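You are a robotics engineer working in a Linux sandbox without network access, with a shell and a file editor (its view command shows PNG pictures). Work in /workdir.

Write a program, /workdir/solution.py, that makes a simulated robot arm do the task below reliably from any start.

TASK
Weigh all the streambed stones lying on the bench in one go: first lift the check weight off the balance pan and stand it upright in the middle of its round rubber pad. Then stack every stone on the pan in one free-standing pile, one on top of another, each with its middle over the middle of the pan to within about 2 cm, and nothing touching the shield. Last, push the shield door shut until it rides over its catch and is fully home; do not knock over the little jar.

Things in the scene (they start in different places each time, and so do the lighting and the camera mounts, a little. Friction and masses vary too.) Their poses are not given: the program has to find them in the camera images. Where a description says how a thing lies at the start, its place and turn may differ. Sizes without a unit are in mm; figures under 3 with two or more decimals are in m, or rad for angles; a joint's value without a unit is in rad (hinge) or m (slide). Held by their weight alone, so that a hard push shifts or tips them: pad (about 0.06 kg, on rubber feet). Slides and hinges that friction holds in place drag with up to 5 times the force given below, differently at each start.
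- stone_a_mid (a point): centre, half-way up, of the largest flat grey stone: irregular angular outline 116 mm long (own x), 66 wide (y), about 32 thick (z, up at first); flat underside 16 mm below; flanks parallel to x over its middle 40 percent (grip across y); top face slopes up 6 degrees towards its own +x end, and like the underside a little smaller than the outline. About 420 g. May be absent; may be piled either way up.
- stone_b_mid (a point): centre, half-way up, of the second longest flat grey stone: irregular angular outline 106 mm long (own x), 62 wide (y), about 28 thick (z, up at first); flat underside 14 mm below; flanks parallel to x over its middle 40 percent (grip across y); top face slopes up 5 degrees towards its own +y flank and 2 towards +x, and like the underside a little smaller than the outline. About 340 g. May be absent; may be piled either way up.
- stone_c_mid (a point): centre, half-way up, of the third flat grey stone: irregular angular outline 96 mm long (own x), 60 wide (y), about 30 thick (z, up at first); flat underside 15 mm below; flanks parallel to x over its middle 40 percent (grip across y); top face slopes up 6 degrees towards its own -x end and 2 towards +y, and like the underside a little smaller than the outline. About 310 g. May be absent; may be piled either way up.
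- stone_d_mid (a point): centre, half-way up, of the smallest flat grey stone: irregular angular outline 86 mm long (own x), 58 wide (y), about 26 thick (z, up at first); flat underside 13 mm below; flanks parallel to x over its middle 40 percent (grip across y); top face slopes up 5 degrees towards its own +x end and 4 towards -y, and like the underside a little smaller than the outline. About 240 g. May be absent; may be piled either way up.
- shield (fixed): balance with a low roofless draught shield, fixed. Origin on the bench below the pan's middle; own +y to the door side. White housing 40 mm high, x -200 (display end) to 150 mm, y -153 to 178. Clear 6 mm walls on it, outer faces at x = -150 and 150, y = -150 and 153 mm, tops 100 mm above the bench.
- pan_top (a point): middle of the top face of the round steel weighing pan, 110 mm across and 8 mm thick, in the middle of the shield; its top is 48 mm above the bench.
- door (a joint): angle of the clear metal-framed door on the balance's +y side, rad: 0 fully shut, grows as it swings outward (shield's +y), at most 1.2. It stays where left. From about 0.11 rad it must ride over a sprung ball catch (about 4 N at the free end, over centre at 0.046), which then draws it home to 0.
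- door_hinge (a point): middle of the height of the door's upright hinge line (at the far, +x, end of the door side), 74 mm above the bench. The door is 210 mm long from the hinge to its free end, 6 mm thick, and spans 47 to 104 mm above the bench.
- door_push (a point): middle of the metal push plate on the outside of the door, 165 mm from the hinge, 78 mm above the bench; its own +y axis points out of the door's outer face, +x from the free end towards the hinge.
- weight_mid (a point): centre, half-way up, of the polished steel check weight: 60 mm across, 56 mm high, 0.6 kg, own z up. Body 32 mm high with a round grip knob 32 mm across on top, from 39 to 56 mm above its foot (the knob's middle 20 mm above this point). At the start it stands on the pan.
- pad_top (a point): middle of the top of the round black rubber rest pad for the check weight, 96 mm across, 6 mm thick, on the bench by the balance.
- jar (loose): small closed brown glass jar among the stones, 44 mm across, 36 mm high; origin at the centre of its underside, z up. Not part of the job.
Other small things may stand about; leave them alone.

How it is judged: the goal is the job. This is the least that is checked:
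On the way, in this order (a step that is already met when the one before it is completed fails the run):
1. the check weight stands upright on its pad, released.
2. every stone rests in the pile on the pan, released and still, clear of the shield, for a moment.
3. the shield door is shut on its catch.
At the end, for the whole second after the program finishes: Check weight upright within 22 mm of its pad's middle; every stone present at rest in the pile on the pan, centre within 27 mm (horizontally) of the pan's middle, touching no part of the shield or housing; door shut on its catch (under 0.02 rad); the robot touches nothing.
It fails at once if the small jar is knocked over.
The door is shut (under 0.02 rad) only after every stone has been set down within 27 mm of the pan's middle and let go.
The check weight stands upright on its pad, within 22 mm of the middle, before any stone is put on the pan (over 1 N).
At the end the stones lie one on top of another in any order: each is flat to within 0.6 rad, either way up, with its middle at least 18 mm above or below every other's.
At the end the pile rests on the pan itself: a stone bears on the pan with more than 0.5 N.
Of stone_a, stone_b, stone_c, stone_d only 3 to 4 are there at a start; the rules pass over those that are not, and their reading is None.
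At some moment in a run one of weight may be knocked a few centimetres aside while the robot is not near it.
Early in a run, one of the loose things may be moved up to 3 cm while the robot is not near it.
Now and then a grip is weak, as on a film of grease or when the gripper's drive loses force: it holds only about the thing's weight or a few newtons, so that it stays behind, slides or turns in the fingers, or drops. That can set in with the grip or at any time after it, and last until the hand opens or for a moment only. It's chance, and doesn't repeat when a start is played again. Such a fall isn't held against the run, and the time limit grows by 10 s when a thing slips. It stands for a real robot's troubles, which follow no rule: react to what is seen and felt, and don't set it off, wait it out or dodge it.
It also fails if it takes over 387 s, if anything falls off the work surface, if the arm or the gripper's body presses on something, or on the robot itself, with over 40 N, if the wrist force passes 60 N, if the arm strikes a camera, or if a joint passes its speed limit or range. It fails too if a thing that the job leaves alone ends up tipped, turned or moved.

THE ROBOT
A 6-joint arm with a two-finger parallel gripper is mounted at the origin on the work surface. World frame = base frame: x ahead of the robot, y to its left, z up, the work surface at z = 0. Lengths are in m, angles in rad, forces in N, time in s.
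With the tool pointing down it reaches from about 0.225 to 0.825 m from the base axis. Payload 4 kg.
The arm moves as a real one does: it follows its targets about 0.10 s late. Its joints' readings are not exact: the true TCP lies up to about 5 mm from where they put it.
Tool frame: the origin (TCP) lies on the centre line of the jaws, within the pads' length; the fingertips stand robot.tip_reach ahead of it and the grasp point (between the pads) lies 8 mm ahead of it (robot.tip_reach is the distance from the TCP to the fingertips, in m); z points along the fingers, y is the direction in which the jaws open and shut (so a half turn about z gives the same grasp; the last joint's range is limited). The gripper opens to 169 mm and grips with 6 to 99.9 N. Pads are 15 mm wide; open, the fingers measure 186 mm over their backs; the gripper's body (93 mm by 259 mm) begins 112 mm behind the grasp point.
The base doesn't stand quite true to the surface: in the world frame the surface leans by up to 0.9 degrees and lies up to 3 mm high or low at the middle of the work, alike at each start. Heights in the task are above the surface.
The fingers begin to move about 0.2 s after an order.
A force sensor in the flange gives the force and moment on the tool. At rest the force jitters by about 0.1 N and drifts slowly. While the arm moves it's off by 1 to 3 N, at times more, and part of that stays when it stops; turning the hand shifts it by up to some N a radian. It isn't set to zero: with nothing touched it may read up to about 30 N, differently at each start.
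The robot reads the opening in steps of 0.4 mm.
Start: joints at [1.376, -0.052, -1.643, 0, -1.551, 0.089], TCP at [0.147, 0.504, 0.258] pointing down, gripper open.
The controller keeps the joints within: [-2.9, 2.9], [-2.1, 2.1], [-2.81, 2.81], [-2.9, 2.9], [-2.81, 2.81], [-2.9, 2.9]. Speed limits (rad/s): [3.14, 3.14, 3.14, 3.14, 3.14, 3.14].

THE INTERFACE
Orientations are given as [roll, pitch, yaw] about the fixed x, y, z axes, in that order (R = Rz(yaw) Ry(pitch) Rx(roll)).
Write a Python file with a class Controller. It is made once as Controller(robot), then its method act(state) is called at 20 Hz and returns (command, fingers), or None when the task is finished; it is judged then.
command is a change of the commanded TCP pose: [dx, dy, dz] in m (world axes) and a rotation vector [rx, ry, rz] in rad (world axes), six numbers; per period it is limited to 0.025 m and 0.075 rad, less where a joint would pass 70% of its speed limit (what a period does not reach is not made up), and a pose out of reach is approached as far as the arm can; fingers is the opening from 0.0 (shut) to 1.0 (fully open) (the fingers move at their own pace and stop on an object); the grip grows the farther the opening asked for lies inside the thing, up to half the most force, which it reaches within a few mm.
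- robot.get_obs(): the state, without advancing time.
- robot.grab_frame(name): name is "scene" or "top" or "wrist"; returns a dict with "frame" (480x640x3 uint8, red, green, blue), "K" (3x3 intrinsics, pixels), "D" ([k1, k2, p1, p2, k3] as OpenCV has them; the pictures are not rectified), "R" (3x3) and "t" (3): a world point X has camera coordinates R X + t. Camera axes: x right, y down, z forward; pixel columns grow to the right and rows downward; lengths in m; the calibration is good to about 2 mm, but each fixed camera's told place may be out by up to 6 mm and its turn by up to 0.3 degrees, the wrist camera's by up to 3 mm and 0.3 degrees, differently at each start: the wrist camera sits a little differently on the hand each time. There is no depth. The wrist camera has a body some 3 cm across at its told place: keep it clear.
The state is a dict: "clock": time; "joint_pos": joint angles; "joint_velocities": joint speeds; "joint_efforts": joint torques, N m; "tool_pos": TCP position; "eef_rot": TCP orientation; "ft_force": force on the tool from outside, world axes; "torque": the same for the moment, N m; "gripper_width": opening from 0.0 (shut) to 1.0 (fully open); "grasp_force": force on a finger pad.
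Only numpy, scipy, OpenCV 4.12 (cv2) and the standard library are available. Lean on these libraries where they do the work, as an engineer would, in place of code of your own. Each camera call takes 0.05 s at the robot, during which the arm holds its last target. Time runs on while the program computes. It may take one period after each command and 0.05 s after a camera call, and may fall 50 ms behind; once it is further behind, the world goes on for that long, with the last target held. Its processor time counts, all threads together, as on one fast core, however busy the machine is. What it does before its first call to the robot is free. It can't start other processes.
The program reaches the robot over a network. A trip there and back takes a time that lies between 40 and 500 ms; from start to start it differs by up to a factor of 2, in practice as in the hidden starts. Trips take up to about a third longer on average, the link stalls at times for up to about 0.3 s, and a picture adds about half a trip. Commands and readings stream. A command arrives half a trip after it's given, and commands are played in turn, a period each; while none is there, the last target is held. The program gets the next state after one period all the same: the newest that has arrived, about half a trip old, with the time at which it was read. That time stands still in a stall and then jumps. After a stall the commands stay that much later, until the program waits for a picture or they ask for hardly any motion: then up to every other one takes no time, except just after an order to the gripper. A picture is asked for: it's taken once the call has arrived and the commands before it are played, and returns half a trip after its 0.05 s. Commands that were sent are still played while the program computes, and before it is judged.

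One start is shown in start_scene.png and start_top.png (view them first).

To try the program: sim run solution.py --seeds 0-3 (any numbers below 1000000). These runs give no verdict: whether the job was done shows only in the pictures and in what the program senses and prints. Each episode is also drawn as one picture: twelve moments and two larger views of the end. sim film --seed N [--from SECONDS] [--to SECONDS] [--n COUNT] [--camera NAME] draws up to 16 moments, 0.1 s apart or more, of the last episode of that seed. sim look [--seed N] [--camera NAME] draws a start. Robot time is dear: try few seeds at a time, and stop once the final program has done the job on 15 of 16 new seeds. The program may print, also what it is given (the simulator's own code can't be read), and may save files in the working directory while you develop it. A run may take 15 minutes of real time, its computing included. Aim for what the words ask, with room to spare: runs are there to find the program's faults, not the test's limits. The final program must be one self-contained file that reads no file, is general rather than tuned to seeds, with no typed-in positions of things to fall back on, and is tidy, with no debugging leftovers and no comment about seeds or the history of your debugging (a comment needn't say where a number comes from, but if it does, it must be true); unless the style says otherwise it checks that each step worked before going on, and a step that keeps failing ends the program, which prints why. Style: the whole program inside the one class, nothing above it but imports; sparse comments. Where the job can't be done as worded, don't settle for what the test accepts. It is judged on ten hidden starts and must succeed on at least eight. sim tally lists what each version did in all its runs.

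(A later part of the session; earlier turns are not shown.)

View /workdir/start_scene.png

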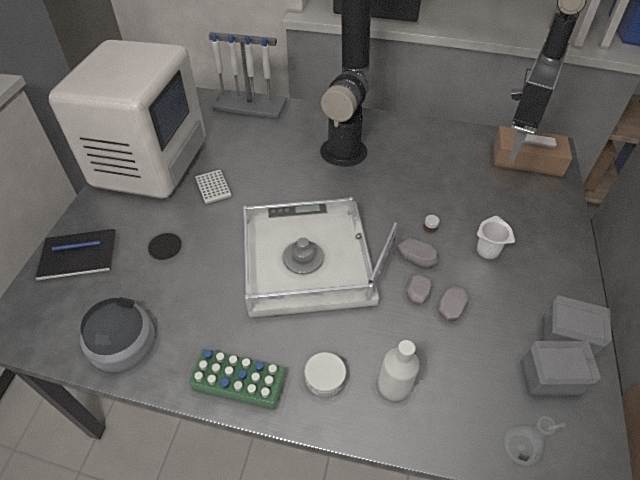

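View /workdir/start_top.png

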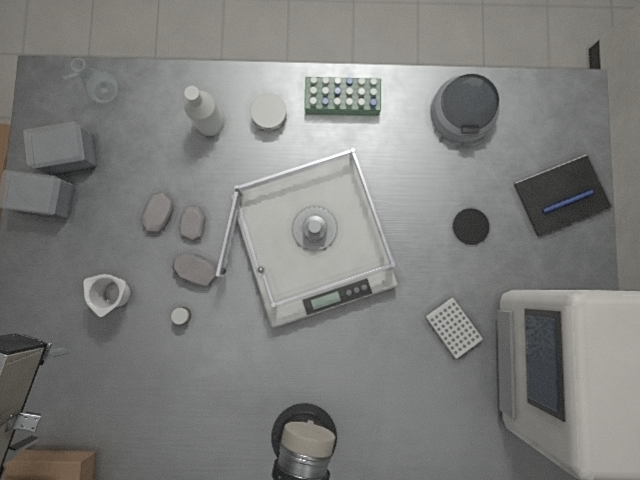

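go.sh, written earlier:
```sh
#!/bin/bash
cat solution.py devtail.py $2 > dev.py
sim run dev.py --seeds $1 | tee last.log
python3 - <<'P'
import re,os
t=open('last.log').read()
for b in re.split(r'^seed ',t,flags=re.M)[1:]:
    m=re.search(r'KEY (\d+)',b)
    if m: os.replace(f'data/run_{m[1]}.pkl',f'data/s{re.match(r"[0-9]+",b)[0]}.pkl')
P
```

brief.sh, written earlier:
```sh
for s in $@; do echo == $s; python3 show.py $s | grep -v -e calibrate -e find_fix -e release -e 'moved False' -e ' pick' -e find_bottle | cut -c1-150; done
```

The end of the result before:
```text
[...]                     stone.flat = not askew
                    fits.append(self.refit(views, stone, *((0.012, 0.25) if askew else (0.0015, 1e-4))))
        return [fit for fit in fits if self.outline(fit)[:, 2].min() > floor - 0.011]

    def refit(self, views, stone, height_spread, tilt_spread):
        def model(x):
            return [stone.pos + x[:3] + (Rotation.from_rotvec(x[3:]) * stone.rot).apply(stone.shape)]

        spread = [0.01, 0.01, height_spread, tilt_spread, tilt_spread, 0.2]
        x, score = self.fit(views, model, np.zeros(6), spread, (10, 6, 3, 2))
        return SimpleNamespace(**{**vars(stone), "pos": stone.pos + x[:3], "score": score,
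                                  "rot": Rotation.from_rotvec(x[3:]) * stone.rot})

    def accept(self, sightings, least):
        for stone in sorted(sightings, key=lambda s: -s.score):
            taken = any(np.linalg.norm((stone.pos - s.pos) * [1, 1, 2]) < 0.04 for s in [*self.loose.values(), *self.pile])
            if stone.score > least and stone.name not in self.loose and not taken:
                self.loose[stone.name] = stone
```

```bash
cd /workdir && wc solution.py && sed -n 1,480p solution.py
```

```bash
cd /workdir && sed -n '481,$p' solution.py; cat go.sh devtail.py brief.sh
```

```text
 1009  5823 53390 solution.py
from collections import deque
from types import SimpleNamespace

import cv2
import numpy as np
from scipy.optimize import least_squares
from scipy.spatial.transform import Rotation


class Controller:
    """Moves the check weight to its pad, piles the stones on the pan and shuts the shield door.

    Things are found by fitting their silhouettes to image edges; heights are found by touch.
    Steps are generators that yield one command a period.
    """

    # Outline (mm, own frame), thickness (mm), rise of the top face towards +x and +y (degrees).
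    STONES = {
        "a": ([(58, -5), (53, 17), (23, 33), (-23, 33), (-47, 25), (-58, -13), (-39, -28),
               (-23, -33), (23, -33), (43, -25)], 32, (6, 0)),
        "b": ([(53, -7), (43, 21), (21, 31), (-21, 31), (-40, 22), (-53, -8), (-39, -27),
               (-21, -31), (21, -31), (38, -26)], 28, (2, 5)),
        "c": ([(48, -4), (36, 20), (19, 30), (-19, 30), (-41, 19), (-48, -8), (-36, -24),
               (-19, -30), (19, -30), (38, -24)], 30, (-6, 2)),
        "d": ([(43, -4), (39, 19), (17, 29), (-17, 29), (-36, 20), (-43, -12), (-29, -28),
               (-17, -29), (17, -29), (31, -20)], 26, (5, -4)),
    }
    HOUSING, PAN, PAD, DOOR_TOP = 0.040, 0.048, 0.006, 0.104
    HINGE = np.array([0.141, 0.150, 0.0])
    AJAR = 0.165  # door angle that is out of the way, yet short of the catch
    SPAN = 0.169
    PERIOD = 0.05
    HIGH, LOW = 0.23, 0.15  # TCP heights for surveying and for close looks
    TIP_GAP = 0.004
    EDGE = 0.025  # colour gradient per pixel that counts as half an edge
    MATCH = 0.5  # share of a silhouette that has to lie on edges
    UP = np.array([0.0, 0.0, 1.0])

    class Setback(Exception):
        """A step went wrong; it may be tried again after a fresh look."""

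    class Failure(Exception):
        """The job can't be finished."""

    def __init__(self, robot):
        cv2.setNumThreads(1)
        self.robot = robot
        self.state = None
        self.forces = deque(maxlen=4)
        self.pos, self.yaw, self.tilt = np.zeros(3), 0.0, np.zeros(3)
        self.opening = self.SPAN
        self.held_width = None
        self.camera_shift = {name: np.zeros(3) for name in ("top", "scene", "wrist")}
        self.bench_points = []
        self.balance = self.door = self.jar = self.bottle = None
        self.pad = self.pad_start = self.weight = self.weight_from_top = None
        self.names, self.handled = set(), set()
        self.loose, self.pile, self.sites = {}, [], []
        self.job = self.run()

    def act(self, state):
        self.state = state
        self.forces.append(np.array(state["ft_force"]))
        try:
            return next(self.job), self.opening / self.SPAN
        except StopIteration:
            print("Done.")
        except (self.Failure, self.Setback) as why:
            print(f"Giving up: {why}.")
        return None

    # ------------------------------------------------------------------ the job

    def run(self):
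        self.adopt_pose()
        yield from self.find_fixtures()
        yield from self.persist(self.park_weight, 5)
        yield from self.survey_bench()
        yield from self.persist(self.pile_stones, 7)
        yield from self.persist(self.shut_door, 3)
        if self.weight_has_moved():
            yield from self.persist(self.park_weight, 3)

    def persist(self, step, tries):
        for attempt in range(tries):
            try:
                return (yield from step(retry=attempt > 0))
            except self.Setback as why:
                print(f"{self.state['clock']:.0f} s, {step.__name__}: {why}")
                if self.held_width:
                    raise
                yield from self.move([*self.pos[:2], max(self.pos[2], self.LOW)], speed=0.1)
        raise self.Failure(f"{step.__name__} went wrong {tries} times")

    def park_weight(self, retry):
        for _ in range(4):
            yield from self.find_weight()
            if self.distance(self.weight, self.pad) < 0.009:
                yield from self.travel(self.balance, self.HIGH, 0.0)
                return
            yield from self.carry_weight()
        raise self.Failure("the check weight won't stay in the middle of its pad")

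    def pile_stones(self, retry):
        if retry:
            yield from self.take_stock()
        for _ in range(14):
            if not self.loose:
                yield from self.survey_bench()
            if not self.loose:
                break
            name = self.next_stone()
            yield from self.travel(self.loose[name].pos, self.LOW, self.plan_grip(self.loose[name]).yaw)
            if self.weight_has_moved():
                yield from self.persist(self.park_weight, 3)
            else:
                yield from self.move_stone(name)
        if self.loose or len(self.pile) < max(len(self.names), 3):
            raise self.Setback("not every stone is in the pile")

    def shut_door(self, retry):
        if retry or self.door is None:
            yield from self.find_door()
        if self.door > 0.012:
            yield from self.push_door(0.0)
        if self.door > 0.015:
            raise self.Setback(f"the door is still {self.door:.3f} rad open")

    # ------------------------------------------------------------------ the weight

    def carry_weight(self):
        """Take it by the body where there is room, else by the knob, and stand it on the pad."""
        lean = max(self.lean(self.weight), self.lean(self.pad))
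        tilt, ahead = np.array([0, lean, 0]), np.array([0.01 * lean, 0, 0])
        by_body = self.distance(self.weight, self.balance) < 0.05 and lean < 0.2
        width, rise = (0.060, 0.0) if by_body else (0.032, 0.036)
        floor = self.surface(self.weight)
        self.opening = width + 0.014
        yield from self.travel(self.weight + ahead, self.LOW, 0.0, tilt)
        if by_body:
            yield from self.reach_down(floor + 0.036, floor, 0.008)
            if self.distance(self.weight, self.balance) < 0.03 and len(self.bench_points) == 1:
                # The pan felt against the pan seen tells how high the wrist camera really sits.
                error = self.tip_height() - 0.008 * lean - floor
                self.camera_shift["wrist"][2] -= error
                self.bench_points[0][2] += error
        else:
            yield from self.await_fingers()
            yield from self.move([*self.pos[:2], floor + 0.065 + self.robot.tip_reach], speed=0.13)
            if (yield from self.feel(-self.UP, self.tip_height() - floor - rise, 0.002, 4.0)):
                if self.tip_height() > floor + rise + 0.009:
                    raise self.Setback("a finger came down on the knob")
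        yield from self.grip(width)
        self.weight, self.weight_from_top = None, self.pad
        rise += self.TIP_GAP
        near = self.distance(self.pos, self.pad) < 0.12 and not self.on_housing(self.pos)
        clear = self.level(self.pad) + (0.022 if near else self.DOOR_TOP + 0.025)
        yield from self.move([*self.pos[:2], clear + rise + self.robot.tip_reach], speed=0.1)
        yield from self.move([*(self.pad + ahead)[:2], self.pos[2]], speed=0.15)
        floor = self.level(self.pad) + self.PAD + rise
        yield from self.move([*self.pos[:2], min(self.pos[2], floor + 0.035 + self.robot.tip_reach)], speed=0.12)
        yield from self.set_down(floor, 0.006)
        yield from self.release(0.011)

    def lean(self, point):
        """Outward lean that keeps the hand's body no nearer the base than where the pad first lay.

        Tall equipment stands behind the pad, and a knock can send weight and pad towards it.
        """
        if self.on_housing(point):
            return 0.0
        reach = np.sqrt(max(0.78 ** 2 - point[1] ** 2, 0)) - point[0]
        return float(np.clip(min((self.pad_start[0] + 0.015 - point[0]) / 0.112, reach / 0.4), 0, 0.5))

    # ------------------------------------------------------------------ the stones

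    def next_stone(self):
        """Strays in the shield from the top down, then the largest stone with room for the fingers."""
        strays = [s for s in self.loose.values() if self.on_housing(s.pos)]
        if strays:
            return max(strays, key=lambda s: s.pos[2]).name
        grips = {name: self.plan_grip(self.loose[name]) for name in sorted(self.loose)}
        return max(grips, key=lambda name: (not grips[name].by_ends, min(grips[name].room, 0.007)))

    def move_stone(self, name):
        stone = yield from self.inspect(name)
        grip = self.plan_grip(stone)
        in_shield = self.on_housing(stone.pos)
        if not in_shield and self.door_in_the_way(stone, grip):
            yield from self.push_door(self.AJAR)
            if not stone.flat:
                yield from self.take_stock()
            return
        if grip.room < -0.002:
            raise self.Setback(f"no room for the fingers at stone {stone.name}")
        leeway = 0.015 if stone.name in self.handled else 0.009
        yield from self.pick(stone, grip)
        if stone.flat and not grip.by_ends and (yield from self.stack(stone, leeway)):
            return
        yield from self.lay_aside(stone, grip)
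        if in_shield:
            yield from self.take_stock()

    def plan_grip(self, stone):
        """The grip with the most room: across the flanks or, where they are hemmed in, by the ends."""
        others = [s for s in [*self.loose.values(), *self.pile]
                  if s.name != stone.name and s.pos[2] > stone.pos[2] - 0.015]
        obstacles = [self.outline(s) for s in others]
        if self.jar is not None:
            obstacles.append(self.jar + self.ring(0.024, 0))
        if self.on_housing(stone.pos):
            obstacles += [self.from_balance(wall) for wall in self.rails()]
        else:
            obstacles.append(self.from_balance(self.balance_shape()[0]))
        axis = stone.rot.apply([1, 0, 0])
        grips = []
        for by_ends, shifts in ((False, (0, -0.006, 0.006)), (True, (0,))):
            heading = np.arctan2(axis[1], axis[0]) + by_ends * np.pi / 2
            width = np.ptp(stone.shape[:, 0 if by_ends else 1])
            for shift in shifts:
                for margin in (0.012, 0.008, 0.005):
                    grip = SimpleNamespace(pos=stone.pos + shift * axis, yaw=self.easy_yaw(heading, stone.pos),
                                           width=width, opening=width + 2 * margin, by_ends=by_ends)
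                    grip.room = min(margin, self.gap(self.fingers(grip), obstacles), self.upper_room(grip))
                    grips.append((grip.room - 0.3 * abs(shift) - 0.011 * by_ends, grip))
        return max(grips, key=lambda option: option[0])[1]

    def fingers(self, grip, at_roots=False):
        half = grip.opening / 2
        wide, thick = (0.02, 0.014) if at_roots else (0.009, 0.0085)
        pair = [self.box((-wide, wide), (side * half, side * (half + thick)), 0) for side in (-1, 1)]
        return self.placed(pair, *grip.pos[:2], grip.yaw)

    def upper_room(self, grip):
        """Room for the hand's body beside tall things, and for the fingers' roots beside the ajar door."""
        body = self.placed([self.box((-0.047, 0.047), (-0.13, 0.13), 0)], *grip.pos[:2], grip.yaw)
        tall = [self.outline(s) for s in self.pile if s.pos[2] + s.half > grip.pos[2] + 0.095]
        if self.bottle is not None:
            tall.append(self.bottle + self.ring(0.036, 0))
        door = self.door_shape([self.door if self.on_housing(grip.pos) else min(self.door, self.AJAR)])
        return min(self.gap(body, tall), self.gap(self.fingers(grip, at_roots=True), door) + 0.006)

    def door_in_the_way(self, stone, grip):
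        swept = [self.outline(stone), *self.fingers(grip, at_roots=True)]
        return self.door > self.AJAR + 0.05 and self.gap(swept, self.door_shape([self.door])) < 0.012

    def pick(self, stone, grip):
        self.opening = grip.opening
        yield from self.move([*grip.pos[:2], self.pos[2]], grip.yaw)
        floor = self.level(stone.pos) if stone.flat else stone.pos[2] - stone.half
        rails = self.door_shape([self.door]) + [self.from_balance(rail) for rail in self.rails()]
        near_rails = self.gap(self.fingers(grip), rails) < 0.01
        top = max(floor + 0.043, (self.level(stone.pos) + self.DOOR_TOP + 0.005) * near_rails)
        if stone.flat:
            known = any(self.distance(p, stone.pos) < 0.25 for p in self.bench_points[1:])
            yield from self.reach_down(top, floor, 0.004 if known else 0.007)
            floor = self.tip_height()
            self.bench_points.append([*self.pos[:2], floor])
            stone.pos[2] = floor + stone.half
        else:
            yield from self.move([*self.pos[:2], top + 0.01 + self.robot.tip_reach], speed=0.12)
            yield from self.feel(-self.UP, self.tip_height() - floor, 0.004, 5.0)
        yield from self.grip(grip.width)
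        hand = self.rotation()
        stone.in_hand = hand.inv().apply(stone.pos - self.pos) * [1, 0, 1], hand.inv() * stone.rot
        self.handled.add(stone.name)
        del self.loose[stone.name]
        yield from self.move([*self.pos[:2], self.carry_height()], speed=0.12)

    def carry_height(self):
        tallest = max(self.level(self.balance) + self.DOOR_TOP, self.pile_top()[0][2] + 0.005)
        return tallest + 0.045 + self.robot.tip_reach

    def pile_top(self):
        """The point of the pile's top face over the pan's middle, and that face's normal."""
        point = self.from_balance(self.PAN * self.UP)
        if not self.pile:
            return point, self.UP
        stone = self.pile[-1]
        normal = stone.rot.apply(stone.top_normal)
        point[2] += (stone.pos + stone.rot.apply(stone.half * self.UP) - point) @ normal / normal[2]
        return point, normal

    def stack(self, stone, leeway):
        """Lay the stone flat on the pile, turned so that its sloping top face ends up as level as it can.

        If it touches more than `leeway` too soon it has slid or turned in the fingers, and is kept in hand.
        """
        point, normal = self.pile_top()
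        tilt = np.cross(self.UP, normal)
        offset, turn = stone.in_hand
        yaws = self.azimuth(point) + np.linspace(-2.6, 2.6, 105)
        yaw = min(yaws, key=lambda yaw: 0.002 * abs(yaw - self.yaw) + np.linalg.norm(
            (self.rotation(yaw, tilt) * turn).apply(stone.top_normal)[:2]))
        hand = self.rotation(yaw, tilt)
        target = point + stone.half / normal[2] * self.UP - hand.apply(offset)
        yield from self.skirt_jar(target, yaw)
        yield from self.move([*target[:2], self.pos[2]], yaw, tilt)
        yield from self.move(target + 0.042 * self.UP, speed=0.1)
        yield from self.set_down(target[2] - self.robot.tip_reach, 0.005)
        if self.pos[2] > target[2] + leeway:
            print(f"Stone {stone.name} has shifted in the fingers.")
            return False
        stone.pos, stone.rot = self.pos + hand.apply(offset), hand * turn
        yield from self.release(0.018)
        self.pile.append(stone)
        if not self.confirm_top((yield from self.look_into_shield(self.LOW))):
            raise self.Setback(f"stone {stone.name} didn't stay on the middle of the pile")
        return True

    def skirt_jar(self, target, yaw):
        """Go round the jar, not over it, while carrying."""
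        if self.jar is None:
            return
        path = (target - self.pos)[:2]
        share = (self.jar - self.pos)[:2] @ path / (path @ path)
        aside = (self.pos - self.jar)[:2] + share * path
        if 0.05 < share < 1 and np.linalg.norm(aside) < 0.07:
            via = self.jar[:2] + 0.1 * aside / (np.linalg.norm(aside) + 1e-9)
            yield from self.move([*via, self.pos[2]], self.yaw + share * (yaw - self.yaw))

    def lay_aside(self, stone, grip):
        """Put the held stone down where one lay before, to be gripped afresh."""
        obstacles = [self.outline(s) for s in self.loose.values()]
        obstacles += [self.from_balance(self.balance_shape()[0]), *self.door_shape([self.door])]
        if self.jar is not None:
            obstacles.append(self.jar + self.ring(0.024, 0))
        options = []
        for x, y, heading in self.sites:
            spot = SimpleNamespace(pos=np.array([x, y, 0]), heading=heading, opening=grip.opening)
            spot.yaw = self.easy_yaw(heading + grip.by_ends * np.pi / 2, spot.pos)
            footprint = self.placed([stone.shape], x, y, heading) + self.fingers(spot)
            options.append((min(self.gap(footprint, obstacles), self.upper_room(spot)), spot))
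        spot = max(options, key=lambda option: option[0])[1]
        yield from self.travel(spot.pos, self.carry_height() + 0.01, spot.yaw)
        floor = self.level(spot.pos) + self.TIP_GAP
        yield from self.move([*spot.pos[:2], floor + 0.05 + self.robot.tip_reach], speed=0.1)
        yield from self.set_down(floor, 0.004)
        stone.pos = np.array([*spot.pos[:2], self.level(spot.pos) + stone.half])
        stone.rot, stone.flat = Rotation.from_euler("z", spot.heading), True
        yield from self.release(0.016)
        self.loose[stone.name] = stone

    # ------------------------------------------------------------------ the door

    def push_door(self, goal):
        """Push the plate with the side of the shut fingers until the door stands at `goal`."""
        def finger_at(angle, standoff=0.0):
            local = self.placed([np.array([[-0.165, 0.0125 + standoff, 0]])], *self.HINGE[:2], -angle)[0][0]
            return self.from_balance(local + (0.067 + self.robot.tip_reach) * self.UP)

        start = self.door + 0.14
        facing = self.easy_yaw(self.balance[2] + np.pi / 2 - start / 2, finger_at(start)) + start / 2
        self.opening = 0.0
        yield from self.travel(finger_at(start), self.LOW, facing - start)
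        yield from self.await_fingers()
        yield from self.move(finger_at(start), speed=0.1)
        end = min(max(goal, 0.15), start)
        yield from self.follow(lambda u: (finger_at(start + u * (end - start)), facing - start - u * (end - start),
                                          np.zeros(3)), 0.4 + (start - end) / 0.2)
        if goal == 0:
            stroke = finger_at(0, -0.005) - self.pos
            length = np.linalg.norm(stroke)
            # The catch resists first; only near home does resistance mean the stop.
            yield from self.feel(stroke / length, length - 0.009, 0.007, 25.0)
            yield from self.feel(stroke / length, np.linalg.norm(finger_at(0, -0.005) - self.pos), 0.003, 5.0)
        yield from self.move(finger_at(goal, 0.015), speed=0.04)
        yield from self.find_door()

    # ------------------------------------------------------------------ finding things

    def find_fixtures(self):
        top, scene = self.snapshot("top"), self.snapshot("scene")
        shape = self.balance_shape()
        reach = (0.5, 0.0), 0.45
        guess = self.search([top], shape, self.HOUSING, *reach, np.radians(np.arange(0, 360, 3)), 1, 0.004)[0]
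        self.balance, score = self.fit([top], lambda x: self.placed(shape, *x), guess[1:], [0.02, 0.02, 0.1])
        if score < 0.3:
            raise self.Failure("can't find the balance")
        self.balance[2] = self.wrap(self.balance[2])
        yield from self.calibrate_wrist()
        for name, view in (("top", top), ("scene", scene)):
            seen, _ = self.fit([view], lambda x: self.placed(shape, *x, self.level(self.balance)),
                               self.balance, [0.01, 0.01, 0.01])
            self.camera_shift[name][:2] = (self.balance - seen)[:2]
            view.eye = view.eye + self.camera_shift[name]
        self.pad = self.pad_start = self.weight_from_top = self.find_pad(top, (0.4, 0.0), 0.65)
        self.weight = self.from_balance(self.PAN * self.UP)
        self.find_bottle(top, scene)

    def calibrate_wrist(self):
        """See the balance from opposite sides: the mean places it, the difference the wrist camera."""
        shape, fits = self.balance_shape() + self.rails(), []
        for yaw in self.azimuth(self.balance) + np.array([np.pi / 2, -np.pi / 2]):
            yield from self.travel(self.balance, self.HIGH, yaw)
            view = yield from self.look()
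            x, _ = self.fit([view], lambda x: self.placed(shape[1:4], *x), self.balance, [0.01, 0.01, 0.02], (12, 8, 4))
            x, score = self.fit([view], lambda x: self.placed(shape, *x), [*x, 0], [0.01, 0.01, 0.02, 0.004], (5, 3, 2))
            if score < 0.3:
                raise self.Failure("the wrist camera doesn't confirm the balance")
            x[:2] = self.fit([view], lambda c: self.placed(shape[1:2], *c, *x[2:]), x[:2], [0.003] * 2, (3, 2))[0]
            fits.append(x)
        mean = np.mean(fits, axis=0)
        self.balance = mean[:3]
        self.camera_shift["wrist"] = self.rotation().inv().apply([*(mean - fits[1])[:2], 0])
        self.bench_points.append([*mean[:2], mean[3]])

    def find_pad(self, view, centre, half):
        z = self.level(centre) + self.PAD
        for score, x, y, _ in self.search([view], [self.ring(0.048, 0)], z, centre, half, [0], 5):
            inside, outside = (self.sample(view.colour, self.project(view, self.ring(r, z)[None] + [x, y, 0]))
                               for r in (0.042, 0.056))
            if score > 0.35 and np.median((outside - inside)[..., 0]) > 0.2:
                found, _ = self.fit([view], lambda c: [self.ring(0.048, z) + [*c, 0]], [x, y], [0.005] * 2, (4, 2))
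                return np.array([*found, z])
        raise self.Setback("can't find the pad")

    def find_bottle(self, top, scene):
        """The tall bottle is the one thing near the stones that the hand's body could strike."""
        shape = [self.ring(0.018, 0.196), self.ring(0.036, 0, 0.125)]
        centre = self.from_balance([0.1, 0.5, 0])
        caps = self.search([top], [self.ring(0.018, 0)], 0.192, centre, 0.4, [0], 12, 0.002)
        fits = [self.fit([top, scene], lambda c: self.placed(shape, *c, 0, self.level(c)), cap[1:3], [0.01] * 2, (5, 3, 2))
                for cap in caps if not self.on_housing(cap[1:3], 0.05)]
        found, score = max(fits, key=lambda fit: fit[1], default=(None, 0))
        self.bottle = np.array([*found, 0]) if score > 0.34 else None

    def find_weight(self):
        """Look where the weight was last known or let go, then along its way from the pan to the pad."""
        shape = [self.ring(0.016, 0.056), self.ring(0.030, 0.0, 0.031)]

        def standing(x):
            return [Rotation.from_rotvec([*x[2:], 0]).apply(p) + [*x[:2], self.surface(x)] for p in shape]

        last = self.pos if self.weight is None else self.weight
        if self.distance(self.pos, last) > 0.15:
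            yield from self.travel(self.balance, self.HIGH, 0.0)
        for spot in (last, (self.pad[:2] + self.balance[:2]) / 2, self.pad, self.balance):
            self.opening = self.SPAN
            yield from self.travel(spot, 0.18, 0.0, [0, self.lean(spot), 0])
            view = yield from self.look()
            knobs = [peak[1:3] for floor in (self.PAD, self.PAN) for peak in self.search(
                [view], [self.ring(0.016, 0)], self.level(spot) + floor + 0.056, spot, 0.16, [0], 4, 0.001)]
            # It may be tipped a little on the rim of the pan or the pad.
            for tip, least in ((1e-4, 0.5), (0.07, 0.58)):
                x, score = max((self.fit([view], standing, [*knob, 0, 0], [0.004, 0.004, tip, tip], (4, 2, 2))
                                for knob in knobs), key=lambda fit: fit[1])
                if score > least:
                    self.weight = np.array([*standing(x)[0].mean(0)[:2], self.surface(x)])
                    if self.distance(self.weight, self.pad) < 0.14 and not self.on_housing(self.weight):
                        self.pad = self.find_pad(view, self.weight, 0.19)
                    return
        raise self.Failure("can't find the check weight standing upright")

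    def weight_has_moved(self):
        top = self.snapshot("top")
        z = self.level(self.pad) + self.PAD + 0.03
        score, *seen, _ = self.search([top], [self.ring(0.03, 0)], z, self.pad, 0.17, [0], 1, 0.002)[0]
        moved = self.distance(seen, self.weight_from_top) > 0.012
        self.weight_from_top = seen
        if moved and score > 0.65:
            self.weight = seen
        return moved

    def find_door(self):
        self.opening = self.SPAN
        views = []
        for spot in ((0.03, 0.2, 0), (0.03, 0.12, 0)):
            spot = self.from_balance(spot)
            yield from self.travel(spot, self.HIGH, self.balance[2] + np.pi / 2)
            views.append((yield from self.look()))
        fits = [self.fit(views, self.door_shape, [angle], [0.01], (2, 2)) for angle in np.arange(0, 1.21, 0.02)]
        angle, score = max(fits, key=lambda fit: fit[1])
        if score < 0.35:
            raise self.Setback("can't find the door")
        self.door = angle[0]

    def find_jar(self, views, centre, half):
        lid, z = [self.ring(0.0195, 0.036)], self.level(centre)
        best = 0.55
```

```text
        for _, *spot, _ in self.search(views, lid, z + 0.036, centre, half, [0], 4, 0.002):
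            fits = [self.fit([view], lambda c: self.placed(lid, *c, 0, z), spot, [0.004] * 2, (4, 2), 1.0)
                    for view in views]
            fits = sorted(fits, key=lambda fit: -fit[1])[:2]
            score = np.mean([fit[1] for fit in fits])
            if score > best and not self.on_housing(spot):
                self.jar, best = np.array([*fits[0][0], 0]), score

    def survey_bench(self):
        """Stone-like outlines in the top picture are checked from close by with the wrist camera."""
        names = set(self.STONES) - {s.name for s in self.pile} - set(self.loose)
        if not names:
            return
        self.opening = self.SPAN
        yield from self.travel(self.balance, max(self.HIGH, self.pos[2]), self.yaw)
        top = self.snapshot("top")
        centre, turns = self.from_balance([0, 0.4, 0]), np.radians(np.arange(0, 180, 12))
        peaks = sorted((peak for name in names for peak in self.search(
            [self.by_tint(top)], [self.stone(name).shape], self.level(centre) + 0.02, centre, 0.45, turns, 12)), reverse=True)
        spots, lost = [], bool(self.missing())
        for score, *spot, _ in peaks:
            if (score > 0.45 and 0.25 < np.hypot(*spot) < 0.78 + 0.04 * lost and not self.on_housing(spot)
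                    and self.to_balance(spot)[1] > 0.08 - 0.11 * lost and all(self.distance(spot, s) > 0.05 for s in spots)):
                spots.append(spot)
        spots, views = spots[:len(names) + 2], []
        if self.door is None:
            yield from self.find_door()
        unseen = list(spots)
        while unseen:
            nearest = min(unseen, key=lambda s: self.distance(s, self.pos))
            middle = np.mean([s for s in unseen if self.distance(s, nearest) < 0.17], axis=0)
            yaw = self.azimuth(middle) + 0.6
            yield from self.travel(middle - 0.06 * np.array([np.cos(yaw), np.sin(yaw)]), self.HIGH, yaw)
            views.append((yield from self.look()))
            unseen = [s for s in unseen if self.distance(s, nearest) >= 0.17]
        sightings, propped = [], []
        for spot in spots:
            near = sorted(views, key=lambda view: self.distance(view.eye, spot))[:2]
            near = near[:1 + (self.distance(near[-1].eye, spot) < 0.2)]
            sightings += self.identify(near, spot, self.level(spot), names)
            propped += self.identify(near, spot, self.level(spot) + 0.01, names & self.handled, askew=True)
        self.accept(sightings, self.MATCH)
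        self.accept(propped, 0.62)
        if not self.sites:
            self.find_jar(views + [top], centre, 0.35)
            self.sites = [(*s.pos[:2], s.rot.as_euler("zyx")[0]) for s in self.loose.values()]

    def identify(self, views, spot, floor, names, askew=False):
        """Fits of the named stones, each way round, to whatever lies near `spot` on `floor`."""
        if not self.on_housing(spot):
            views = [self.by_tint(view) for view in views]
        peaks = self.search(views, [self.stone("b").shape], floor + 0.02, spot, 0.11, np.radians(np.arange(0, 180, 6)), 3,
                            0.002)
        peaks = [peak for peak in peaks if self.distance(peak[1:3], spot) < 0.045]
        if not peaks:
            return []
        (_, x, y, yaw), fits = peaks[0], []
        for name in names:
            for flipped in (False, True)[:1 + (name in self.handled)]:
                for turn in (0, np.pi):
                    stone = self.stone(name, flipped)
                    stone.pos, stone.rot = np.array([x, y, floor + stone.half]), Rotation.from_euler("z", yaw + turn)
                    stone.flat = not askew
                    fits.append(self.refit(views, stone, *((0.012, 0.25) if askew else (0.0015, 1e-4))))
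        return [fit for fit in fits if self.outline(fit)[:, 2].min() > floor - 0.011]

    def refit(self, views, stone, height_spread, tilt_spread):
        def model(x):
            return [stone.pos + x[:3] + (Rotation.from_rotvec(x[3:]) * stone.rot).apply(stone.shape)]

        spread = [0.01, 0.01, height_spread, tilt_spread, tilt_spread, 0.2]
        x, score = self.fit(views, model, np.zeros(6), spread, (10, 6, 3, 2))
        return SimpleNamespace(**{**vars(stone), "pos": stone.pos + x[:3], "score": score,
                                  "rot": Rotation.from_rotvec(x[3:]) * stone.rot})

    def accept(self, sightings, least):
        for stone in sorted(sightings, key=lambda s: -s.score):
            taken = any(np.linalg.norm((stone.pos - s.pos) * [1, 1, 2]) < 0.04 for s in [*self.loose.values(), *self.pile])
            if stone.score > least and stone.name not in self.loose and not taken:
                self.loose[stone.name] = stone
        self.names |= set(self.loose)

    def inspect(self, name):
        """A close look at the stone below the hand and at its neighbours, which may have moved."""
        stone = self.loose[name]
        if not stone.flat:
            return stone
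        self.opening = self.SPAN
        view = yield from self.look()
        del self.loose[name]
        names = set(self.STONES) - {s.name for s in self.pile} - set(self.loose)
        sightings = self.identify([view], stone.pos, self.level(stone.pos), names)
        for seen in sightings:
            if seen.name == name and name not in self.handled and (seen.rot.inv() * stone.rot).magnitude() < 0.5:
                seen.score += 0.08
        best = max(sightings, key=lambda s: s.score, default=None)
        if best is None or best.score < self.MATCH:
            raise self.Setback(f"stone {name} isn't where it was seen")
        for other in list(self.loose.values()):
            if other.flat and self.distance(other.pos, best.pos) < 0.16:
                seen = max(self.identify([view], other.pos, self.level(other.pos), [other.name]),
                           key=lambda s: s.score, default=other)
                if seen.score > self.MATCH + 0.1 and self.distance(seen.pos, best.pos) > 0.05:
                    self.loose[other.name] = seen
        self.loose[best.name] = best
        self.names = self.names - {name} | {best.name}
        if self.jar is None or self.distance(self.jar, best.pos) < 0.15:
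            self.find_jar([view], best.pos, 0.14)
        return best

    def look_into_shield(self, height):
        yield from self.travel(self.balance, height, self.yaw)
        self.opening = self.SPAN
        first = yield from self.look()
        yield from self.travel(self.from_balance([0, 0.07, 0]), height, self.yaw)
        return [first, (yield from self.look())]

    def confirm_top(self, views):
        """How well the pile's top stone is seen in its place; 0 if it isn't."""
        stone = self.pile[-1]
        seen = self.refit(views, stone, 0.006, 1e-4)
        if seen.score < 0.4 or abs(seen.pos[2] - stone.pos[2]) > 0.016 or self.distance(seen.pos, self.balance) > 0.016:
            return 0.0
        stone.pos[:2] = seen.pos[:2]
        return seen.score

    def take_stock(self):
        """After a mishap: see what is left of the pile and where the missing stones have come to lie."""
        views = yield from self.look_into_shield(0.19)
        while True:
            self.loose = {name: s for name, s in self.loose.items() if s.flat}
            top = self.pile_top()[0][2]
            standing = self.confirm_top(views) if self.pile else 0.0
            sightings = [s for s in self.find_strays(views, top)
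                         if s.score > standing or self.distance(s.pos, self.balance) > 0.025]
            self.accept(sightings, 0.64)
            uppermost = [s for s in self.loose.values() if s.pos[2] > top and self.distance(s.pos, self.balance) < 0.05]
            if len(uppermost) == 1 and self.lies_well(uppermost[0]):
                self.pile.append(self.loose.pop(uppermost[0].name))
            if uppermost or standing or not self.pile:
                break
            self.pile.pop()
        if self.missing():
            self.loose = {name: s for name, s in self.loose.items() if not s.flat}
            yield from self.find_door()
            yield from self.survey_bench()
            self.accept(sightings, self.MATCH)

    def missing(self):
        return self.names - {s.name for s in self.pile} - set(self.loose)

    def find_strays(self, views, pile_height):
        names, sightings = self.missing() & self.handled, []
        for floor in (self.level(self.balance) + 0.044, pile_height)[:1 + bool(self.pile)] if names else ():
            for _, *spot, _ in self.search(views, [self.stone("b").shape], floor + 0.02, self.balance, 0.22,
                                           np.radians(np.arange(0, 180, 12)), 2 + len(names)):
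                if self.on_housing(spot, 0.02):
                    sightings += self.identify(views, spot, floor, names, askew=True)
        return sightings

    def lies_well(self, stone):
        """Whether a fallen stone has landed squarely on the pile; if so its pose is made to rest on it."""
        point, normal = self.pile_top()
        swing = np.cross(stone.rot.apply(self.UP), normal)
        gap = (stone.pos - point) @ normal - stone.half
        if self.distance(stone.pos, self.balance) > 0.013 or abs(gap) > 0.008 or np.linalg.norm(swing) > 0.2:
            return False
        stone.pos, stone.rot = stone.pos - gap * self.UP, Rotation.from_rotvec(swing) * stone.rot
        return True

    # ------------------------------------------------------------------ geometry

    @staticmethod
    def ring(radius, *heights):
        a = np.linspace(0, 2 * np.pi, 32, endpoint=False)
        return np.vstack([np.c_[radius * np.cos(a), radius * np.sin(a), np.full(32, z)] for z in heights])

    @staticmethod
    def box(xs, ys, *heights):
        return np.array([(x, y, z) for x in xs for y in ys for z in heights], float)

    @staticmethod
    def placed(parts, x, y, yaw, z=0.0):
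        turn = Rotation.from_rotvec([0, 0, yaw]).as_matrix()
        return [part @ turn.T + [x, y, z] for part in parts]

    @staticmethod
    def distance(a, b):
        return np.hypot(a[0] - b[0], a[1] - b[1])

    @staticmethod
    def wrap(angle):
        return (angle + np.pi) % (2 * np.pi) - np.pi

    @staticmethod
    def azimuth(point):
        return np.arctan2(point[1], point[0])

    def easy_yaw(self, heading, point):
        """Of the two yaws along `heading`, the one nearer the middle of the last joint's range."""
        return self.azimuth(point) + self.wrap(2 * (heading - self.azimuth(point))) / 2

    def gap(self, parts, obstacles):
        """Least distance in plan from the convex parts to the convex obstacles; negative on overlap."""
        hulls = [cv2.convexHull(o[:, :2].astype(np.float32)) for o in obstacles]
        points = np.vstack([self.silhouette(p[:, :2], 0.004)[0] @ p[:, :2] for p in parts])
        return min(-cv2.pointPolygonTest(hull, (x, y), True) for hull in hulls for x, y in points) if hulls else np.inf

    def stone(self, name, flipped=False):
        """A stone's model in the frame in which the face it rests on is level."""
        outline, thick, slope = self.STONES[name]
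        rim, half, slope = np.array(outline) / 1000, thick / 2000, np.tan(np.radians(slope))
        shape = np.vstack([np.c_[rim, np.full(10, 0.003)], np.c_[0.9 * rim, half + 0.9 * rim @ slope],
                           np.c_[0.88 * rim, np.full(10, -half)]])
        normal = np.r_[-slope, 1] / np.linalg.norm(np.r_[slope, 1])
        if flipped:
            over = Rotation.from_euler("x", np.pi) * Rotation.from_rotvec(np.cross(normal, self.UP))
            shape, normal = over.apply(shape), over.apply(-self.UP)
        return SimpleNamespace(name=name, shape=shape, half=half, top_normal=normal)

    @staticmethod
    def outline(stone):
        return stone.pos + stone.rot.apply(stone.shape)

    def balance_shape(self):
        """Housing, pan, display panel and display window."""
        return [self.box((-0.2, 0.15), (-0.153, 0.178), self.HOUSING), self.ring(0.055, self.PAN),
                self.box((-0.198, -0.156), (-0.085, 0.085), self.HOUSING),
                self.box((-0.191, -0.165), (-0.005, 0.067), self.HOUSING)]

    def rails(self):
        return [self.box(xs, ys, 0.101) for xs, ys in (
            ((-0.151, -0.143), (-0.147, 0.15)), ((0.143, 0.151), (-0.147, 0.15)),
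            ((-0.147, 0.147), (-0.151, -0.143)), ((-0.147, -0.073), (0.146, 0.154)))]

    def door_shape(self, angle):
        bars = [self.box((-0.21, -0.008), (-0.004, 0.004), *z) for z in ((0.098, 0.104), (0.047, 0.053))]
        return [self.from_balance(bar) for bar in self.placed(bars, *self.HINGE[:2], -angle[0])]

    def from_balance(self, points):
        return self.placed([np.asarray(points, float)], *self.balance, self.level(self.balance))[0]

    def to_balance(self, point):
        return Rotation.from_rotvec([0, 0, -self.balance[2]]).apply([*(point[:2] - self.balance[:2]), 0])

    def on_housing(self, point, margin=0.0):
        x, y, _ = self.to_balance(point)
        return -0.2 - margin < x < 0.15 + margin and -0.153 - margin < y < 0.178 + margin

    def level(self, point):
        """Height of the bench, from a plane through the measured points that leans only as it must."""
        if not self.bench_points:
            return 0.0
        x, y, z = np.array(self.bench_points).T
        rows = np.c_[np.ones(len(x)), x - point[0], y - point[1]]
        return np.linalg.lstsq(np.r_[rows, 0.08 * np.eye(3)[1:]], np.r_[z, 0, 0], rcond=None)[0][0]

    def surface(self, point):
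        """Height of whatever the weight would stand on at `point`."""
        if self.on_housing(point):
            return self.level(point) + (self.PAN if self.distance(point, self.balance) < 0.055 else self.HOUSING)
        return self.level(point) + self.PAD * (self.distance(point, self.pad) < 0.048)

    # ------------------------------------------------------------------ pictures

    def snapshot(self, camera):
        shot = self.robot.grab_frame(camera)
        image = cv2.undistort(shot["frame"], shot["K"], shot["D"]).astype(np.float32)
        valid = cv2.erode((image.sum(2) > 0).astype(np.uint8), np.ones((7, 7)), borderValue=0)
        # Log colour ratios ignore shadows and glare; brightness makes up where the tints are alike.
        red, green, blue = cv2.split(np.log(cv2.GaussianBlur(image, (0, 0), 1.1) + 10))
        light = np.log(cv2.GaussianBlur(image.mean(2), (0, 0), 0.8) + 10)
        colour = cv2.merge([light, 6 * (red - blue), 6 * (green - (red + blue) / 2)])
        shift = self.camera_shift[camera]
        eye = -shot["R"].T @ shot["t"] + (self.rotation().apply(shift) if camera == "wrist" else shift)
        return SimpleNamespace(colour=colour, valid=valid, lens=shot["K"] @ shot["R"], eye=eye)

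    @staticmethod
    def by_tint(view):
        """The view with tint weighted over brightness: on the bench it parts stones from their shadows."""
< truncated lines 281-326 >
...or view in views:
            pixels = self.project(view, grid)
            flat, valid = self.sample(view.colour, pixels), self.sample(view.valid, pixels)
            gx, gy = (cv2.Sobel(flat, cv2.CV_32F, *order, scale=1 / 8) for order in ((1, 0), (0, 1)))
            gain = valid / ((gx ** 2 + gy ** 2).sum(2) + self.EDGE ** 2)
            field = field + np.dstack([(gx ** 2 - gy ** 2).sum(2), 2 * (gx * gy).sum(2)]) * gain[..., None]
            seen = seen + valid
        field = cv2.GaussianBlur(field / np.maximum(seen, 1)[..., None], (0, 0), 0.7)
        rim = int(max(np.linalg.norm(p[:, :2], axis=1).max() for p in parts) / cell) + 2
        field = cv2.copyMakeBorder(field.astype(np.float32), rim, rim, rim, rim, cv2.BORDER_CONSTANT)
        scores = []
        for yaw in turns:
            template, total = np.zeros((2 * rim + 1, 2 * rim + 1, 2), np.float32), 0
            for part in self.placed(parts, 0, 0, yaw):
                cells = part[:, :2] / cell + rim
                mix, normals = self.silhouette(cells, 1.0)
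                cols, rows = np.rint(mix @ cells).astype(int).T
                np.add.at(template, (rows, cols), np.c_[normals[:, 0] ** 2 - normals[:, 1] ** 2, 2 * normals.prod(1)])
                total += len(mix)
            scores.append(cv2.matchTemplate(field, template / total, cv2.TM_CCORR))
        best, turn = np.max(scores, axis=0), np.argmax(scores, axis=0)
        rows, cols = np.nonzero(best == cv2.dilate(best, np.ones((25, 25))))
        peaks = zip(best[rows, cols], *grid[rows, cols, :2].T, np.asarray(turns)[turn[rows, cols]])
        return sorted(peaks, reverse=True)[:count]

    def edges(self, view, points, reach):
        """The likeliest image edge within `reach` pixels of each point on the silhouette of `points`."""
        pixels = self.project(view, points)
        mix, normals = self.silhouette(pixels, 3.0)
        offsets = np.arange(-reach - 2, reach + 2.1, 0.5)
        lines = (mix @ pixels)[:, None] + offsets[:, None] * normals[:, None]
        keep = self.sample(view.valid, lines).min(1) > 0
        profile = self.sample(view.colour, lines)
        slopes = np.linalg.norm(profile[:, 2:] - profile[:, :-2], axis=2)
        slope = slopes[:, 1:-1]
        strength = slope ** 2 / (slope ** 2 + self.EDGE ** 2) * (slope >= np.maximum(slopes[:, 2:], slopes[:, :-2]))
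        pick = np.argmax(strength * slope ** 0.3 * np.exp(-0.5 * (offsets[2:-2] / reach) ** 2), axis=1)
        rows = np.arange(len(mix))
        found = (lines[rows, pick + 2] * normals).sum(1)
        return mix[keep], normals[keep], found[keep], strength[rows, pick][keep], len(mix)

    def fit(self, views, model, guess, spread, reaches=(6, 4, 2, 2), in_sight=0.6):
        """Fit the convex parts model(x) to image edges; returns x and the share of silhouette matched.

        Hidden stretches count against it once less than the share `in_sight` can be seen.
        """
        guess, spread = np.array(guess, float), np.array(spread, float)
        u = np.zeros(len(guess))
        for reach in reaches:
            matches = [(view, i, *self.edges(view, part, reach))
                       for view in views for i, part in enumerate(model(guess + u * spread))]
            weights = np.concatenate([match[5] for match in matches])
            if len(weights) < 10:
                return guess, 0.0

            def misfit(u):
                parts = model(guess + u * spread)
                return np.concatenate([(mix @ self.project(view, parts[i]) * normals).sum(1) - found
                                       for view, i, mix, normals, found, *_ in matches])

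            u = least_squares(lambda u: np.r_[weights * misfit(u), u], u, bounds=(-3, 3), loss="soft_l1",
                              f_scale=0.25 * reach, max_nfev=4).x
        expected = max(len(weights), in_sight * sum(match[6] for match in matches) / len(views))
        return guess + u * spread, np.sum(weights * np.exp(-0.5 * misfit(u) ** 2)) / expected

    # ------------------------------------------------------------------ motion

    def rotation(self, yaw=None, tilt=None):
        yaw, tilt = (self.yaw, self.tilt) if yaw is None else (yaw, tilt)
        return Rotation.from_rotvec(tilt) * Rotation.from_euler("xz", [np.pi, yaw])

    def adopt_pose(self):
        self.pos = np.array(self.state["tool_pos"], float)
        self.yaw += self.wrap(self.state["eef_rot"][2] - self.yaw)
        self.tilt = (Rotation.from_euler("xyz", self.state["eef_rot"])
                     * self.rotation(self.yaw, np.zeros(3)).inv()).as_rotvec()

    def width(self):
        return self.state["gripper_width"] * self.SPAN

    def tip_height(self):
        return self.pos[2] - self.robot.tip_reach

    def step(self, pos, yaw, tilt):
        command = np.r_[pos - self.pos, (self.rotation(yaw, tilt) * self.rotation().inv()).as_rotvec()]
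        self.pos, self.yaw, self.tilt = np.array(pos, float), yaw, tilt
        yield command
        if self.held_width and self.width() < self.held_width - 0.012:
            self.held_width = None
            raise self.Setback("the load slipped out of the fingers")

    def pause(self, seconds):
        for _ in range(round(seconds / self.PERIOD)):
            yield from self.step(self.pos, self.yaw, self.tilt)

    def follow(self, path, seconds):
        """Follow path(u), u from 0 to 1, starting and stopping gently."""
        rest = np.mean(self.forces, axis=0)
        for u in np.linspace(0, 1, int(seconds / self.PERIOD) + 2)[1:]:
            yield from self.step(*path(u * u * (3 - 2 * u)))
            if np.linalg.norm(self.forces[-1] - rest) > 28:
                yield from self.step(np.array(self.state["tool_pos"]), self.yaw, self.tilt)
                raise self.Setback("the hand ran into something")

    def move(self, pos, yaw=None, tilt=None, speed=0.22):
        start = self.pos, self.yaw, self.tilt
        change = [new - old if new is not None else 0 * old for new, old in zip((np.array(pos), yaw, tilt), start)]
        seconds = max(np.linalg.norm(change[0]) / speed, (abs(change[1]) + np.linalg.norm(change[2])) / 0.9)
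        if seconds > 1e-3:
            yield from self.follow(lambda u: [a + u * b for a, b in zip(start, change)], seconds + 0.25)

    def travel(self, point, height, yaw, tilt=(0.0, 0.0, 0.0)):
        """Up, across and down to `height` over `point`, keeping clear of the pile."""
        over_pile = self.pile_top()[0][2] + 0.075
        if self.distance(point, self.balance) < 0.15:
            height = max(height, over_pile)
        cruise = max(height, over_pile, self.pos[2]) if self.distance(point, self.pos) > 0.03 else height
        yield from self.move([*self.pos[:2], cruise], speed=0.13)
        yield from self.move([point[0], point[1], cruise], yaw, np.array(tilt))
        yield from self.move([point[0], point[1], height])

    def settle(self, tolerance=0.002):
        """Wait until the readings show the arm at rest on its target."""
        for _ in range(40):
            yield from self.pause(self.PERIOD)
            error = np.linalg.norm(self.state["tool_pos"] - self.pos)
            if error < tolerance and np.abs(self.state["joint_velocities"]).max() < 0.015:
                return
        if error > 0.001:
            self.adopt_pose()

    def feel(self, direction, distance, lead, limit):
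        """Advance until the resistance passes `limit` or the arm stalls; returns whether it did.

        The target never leads the last reading by more than `lead`, which bounds the force
        however late the readings are.
        """
        yield from self.settle()
        yield from self.pause(0.15)
        rest, start, origin = np.mean(self.forces, axis=0), self.pos, np.array(self.state["tool_pos"])
        sent, pressed, track = 0.0, 0, deque(maxlen=30)
        while True:
            seen = (self.state["tool_pos"] - origin) @ direction
            track.append(seen)
            pressed = pressed + 1 if (rest - self.forces[-1]) @ direction > limit else 0
            if pressed >= 2 or (len(track) == track.maxlen and seen - track[0] < 0.0003):
                yield from self.step(start + seen * direction, self.yaw, self.tilt)
                return True
            if seen > distance - 0.001:
                return False
            sent += np.clip(min(seen + lead, distance) - sent, 0, lead / 5)
            yield from self.step(start + sent * direction, self.yaw, self.tilt)

    def reach_down(self, top, floor, doubt):
        """Lower the open fingers past things up to `top` until they touch `floor`."""
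        yield from self.await_fingers()
        yield from self.move([*self.pos[:2], top + self.robot.tip_reach], speed=0.13)
        if (yield from self.feel(-self.UP, self.tip_height() - floor - doubt, 0.006, 6.0)):
            if self.tip_height() > floor + 0.011:
                raise self.Setback("a finger came down on something")
        elif not (yield from self.feel(-self.UP, doubt + 0.012, 0.0018, 3.0)):
            raise self.Setback("the fingers found no surface")

    def set_down(self, floor, doubt):
        """Lower the load until it bears, expected with the fingertips at `floor`, then ease the pressure."""
        if not (yield from self.feel(-self.UP, self.tip_height() - floor - doubt, 0.004, 5.0)):
            yield from self.feel(-self.UP, doubt + 0.01, 0.0015, 3.0)
        yield from self.move(self.pos + 0.001 * self.UP)
        yield from self.settle(0.0008)

    def await_fingers(self):
        for _ in range(60):
            if self.held_width or abs(self.width() - self.opening) < 0.002:
                return
            yield from self.pause(self.PERIOD)

    def grip(self, width):
        """Lift the fingertips off the surface and close; a grip that feels weak is taken afresh."""
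        yield from self.move(self.pos + self.TIP_GAP * self.UP)
        yield from self.settle(0.001)
        opening = self.opening
        for _ in range(3):
            self.opening, firm = 0.0, 0
            for _ in range(45):
                yield from self.pause(self.PERIOD)
                firm = firm + 1 if self.state["grasp_force"] > 35 else 0
                if firm == 6:
                    break
            fits = abs(self.width() - width) < 0.008
            if firm == 6 and fits:
                self.held_width = self.width()
                return
            self.opening = opening
            yield from self.await_fingers()
            if not fits:
                raise self.Setback("the fingers didn't close on what was expected")
            print("The grip is weak; gripping again.")
        raise self.Setback("the grip stays weak")

    def release(self, extra):
        self.opening, self.held_width = self.held_width + extra, None
        yield from self.await_fingers()
        yield from self.pause(0.2)
        yield from self.move(self.pos + 0.05 * self.rotation().apply(-self.UP), speed=0.07)
#!/bin/bash
cat solution.py devtail.py $2 > dev.py
sim run dev.py --seeds $1 | tee last.log
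python3 - <<'P'
import re,os
t=open('last.log').read()
for b in re.split(r'^seed ',t,flags=re.M)[1:]:
    m=re.search(r'KEY (\d+)',b)
    if m: os.replace(f'data/run_{m[1]}.pkl',f'data/s{re.match(r"[0-9]+",b)[0]}.pkl')
P

import pickle, time, functools, inspect as _i, traceback
Base=Controller
class Controller(Base):
    INJECT=None; CAP=384
    def __init__(s,robot):
        s.shots=[]; s.log=[]; s.fits=[]; s.t0=time.time(); s.out=[]
        class R:
            tip_reach=robot.tip_reach
            def grab_frame(_,n):
                f=robot.grab_frame(n); s.shots.append(dict(f,name=n,clock=s.state['clock'],pos=s.pos.copy(),yaw=s.yaw,tilt=s.tilt.copy(),w=s.width(),shift=dict(s.camera_shift))); return f
        np.set_printoptions(precision=4,suppress=True,linewidth=200)
        super().__init__(R())
    def say(s,*a): s.out.append(' '.join(map(str,(f"{s.state['clock']:6.1f}",)+a)))
    def snapshot(s,c):
        v=super().snapshot(c); v.idx=len(s.shots)-1; return v
    def fit(s,views,model,*a,**k):
        x,q=super().fit(views,model,*a,**k); fr=_i.currentframe().f_back; who=fr.f_code.co_name
        if who=='refit': who=fr.f_back.f_code.co_name
        s.fits.append((who,q,x,[(v.idx,[s.project(v,p) for p in model(x)]) for v in views],s.state['clock']))
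        if who in('calibrate_wrist','still_in_place','confirm_top','find_fixtures'): s.say(who,x,round(q,2))
        return x,q
    def identify(s,views,spot,*a,**k):
        r=super().identify(views,spot,*a,**k); b=sorted(r,key=lambda t:-t.score)
        if b: s.say('  id',len(views),b[0].pos,[f'{t.name}{t.rot.as_euler("zyx")[0]:+.2f}:{t.score:.2f}' for t in b[:3]])
        return r
    def act(s,st):
        s.log.append(np.r_[st['clock'],st['tool_pos'],st['ft_force'],st['torque'],st['gripper_width']*.169,st['grasp_force'],s.pos,s.opening,st['joint_pos'][5]])
        try: r=super().act(st)
        except Exception: print(traceback.format_exc()); r=None
        if st["clock"]>s.CAP: r=None
        if r is not None and s.INJECT: r=s.INJECT(r)
        if r is None:
            key=int(s.shots[0]['frame'].astype(int).sum())
            s.say('END pile',[(t.name,(t.pos[:2]-s.balance[:2]).round(4).tolist()) for t in s.pile],'door',s.door,'w',s.weight-s.pad)
            print('KEY',key); print(s.out[-1])
            pickle.dump(dict(shots=s.shots,log=np.array(s.log),fits=s.fits,out=s.out),open(f'data/run_{key}.pkl','wb'))
        return r
def _wrap(name,fn):
    f=getattr(Base,name)
    if _i.isgeneratorfunction(f):
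        @functools.wraps(f)
        def g(s,*a,**k):
            n=len(s.fits); r=yield from f(s,*a,**k); s.say(name,fn(s,a,r),[round(float(q),2) for q in sorted((t[1] for t in s.fits[n:] if t[0]==name),reverse=True)[:6]] or ''); return r
    else:
        def g(s,*a,**k):
            n=len(s.fits); r=f(s,*a,**k); s.say(name,fn(s,a,r),[round(float(q),2) for q in sorted((t[1] for t in s.fits[n:] if t[0]==name),reverse=True)[:6]] or ''); return r
    setattr(Controller,name,g)
for n,fn in dict(find_weight=lambda s,a,r:(s.weight,s.pad),find_door=lambda s,a,r:s.door,find_jar=lambda s,a,r:s.jar,find_bottle=lambda s,a,r:s.bottle,
  find_fixtures=lambda s,a,r:(s.balance,s.camera_shift),weight_has_moved=lambda s,a,r:r,survey_bench=lambda s,a,r:sorted(s.loose),
  reach_down=lambda s,a,r:f'touch-floor {1000*(s.tip_height()-a[1]):.1f}',set_down=lambda s,a,r:f'touch-floor {1000*(s.tip_height()-a[0]):.1f}',
  grip=lambda s,a,r:(round(a[0],4),round(s.width(),4),round(s.state['grasp_force'],1)),pick=lambda s,a,r:(a[0].name,round(a[1].room,4),a[1].by_ends),
  release=lambda s,a,r:'',push_door=lambda s,a,r:a,lay_aside=lambda s,a,r:'',take_stock=lambda s,a,r:([t.name for t in s.pile],{k:v.pos for k,v in s.loose.items()})).items(): _wrap(n,fn)
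for s in $@; do echo == $s; python3 show.py $s | grep -v -e calibrate -e find_fix -e release -e 'moved False' -e ' pick' -e find_bottle | cut -c1-150; done
```

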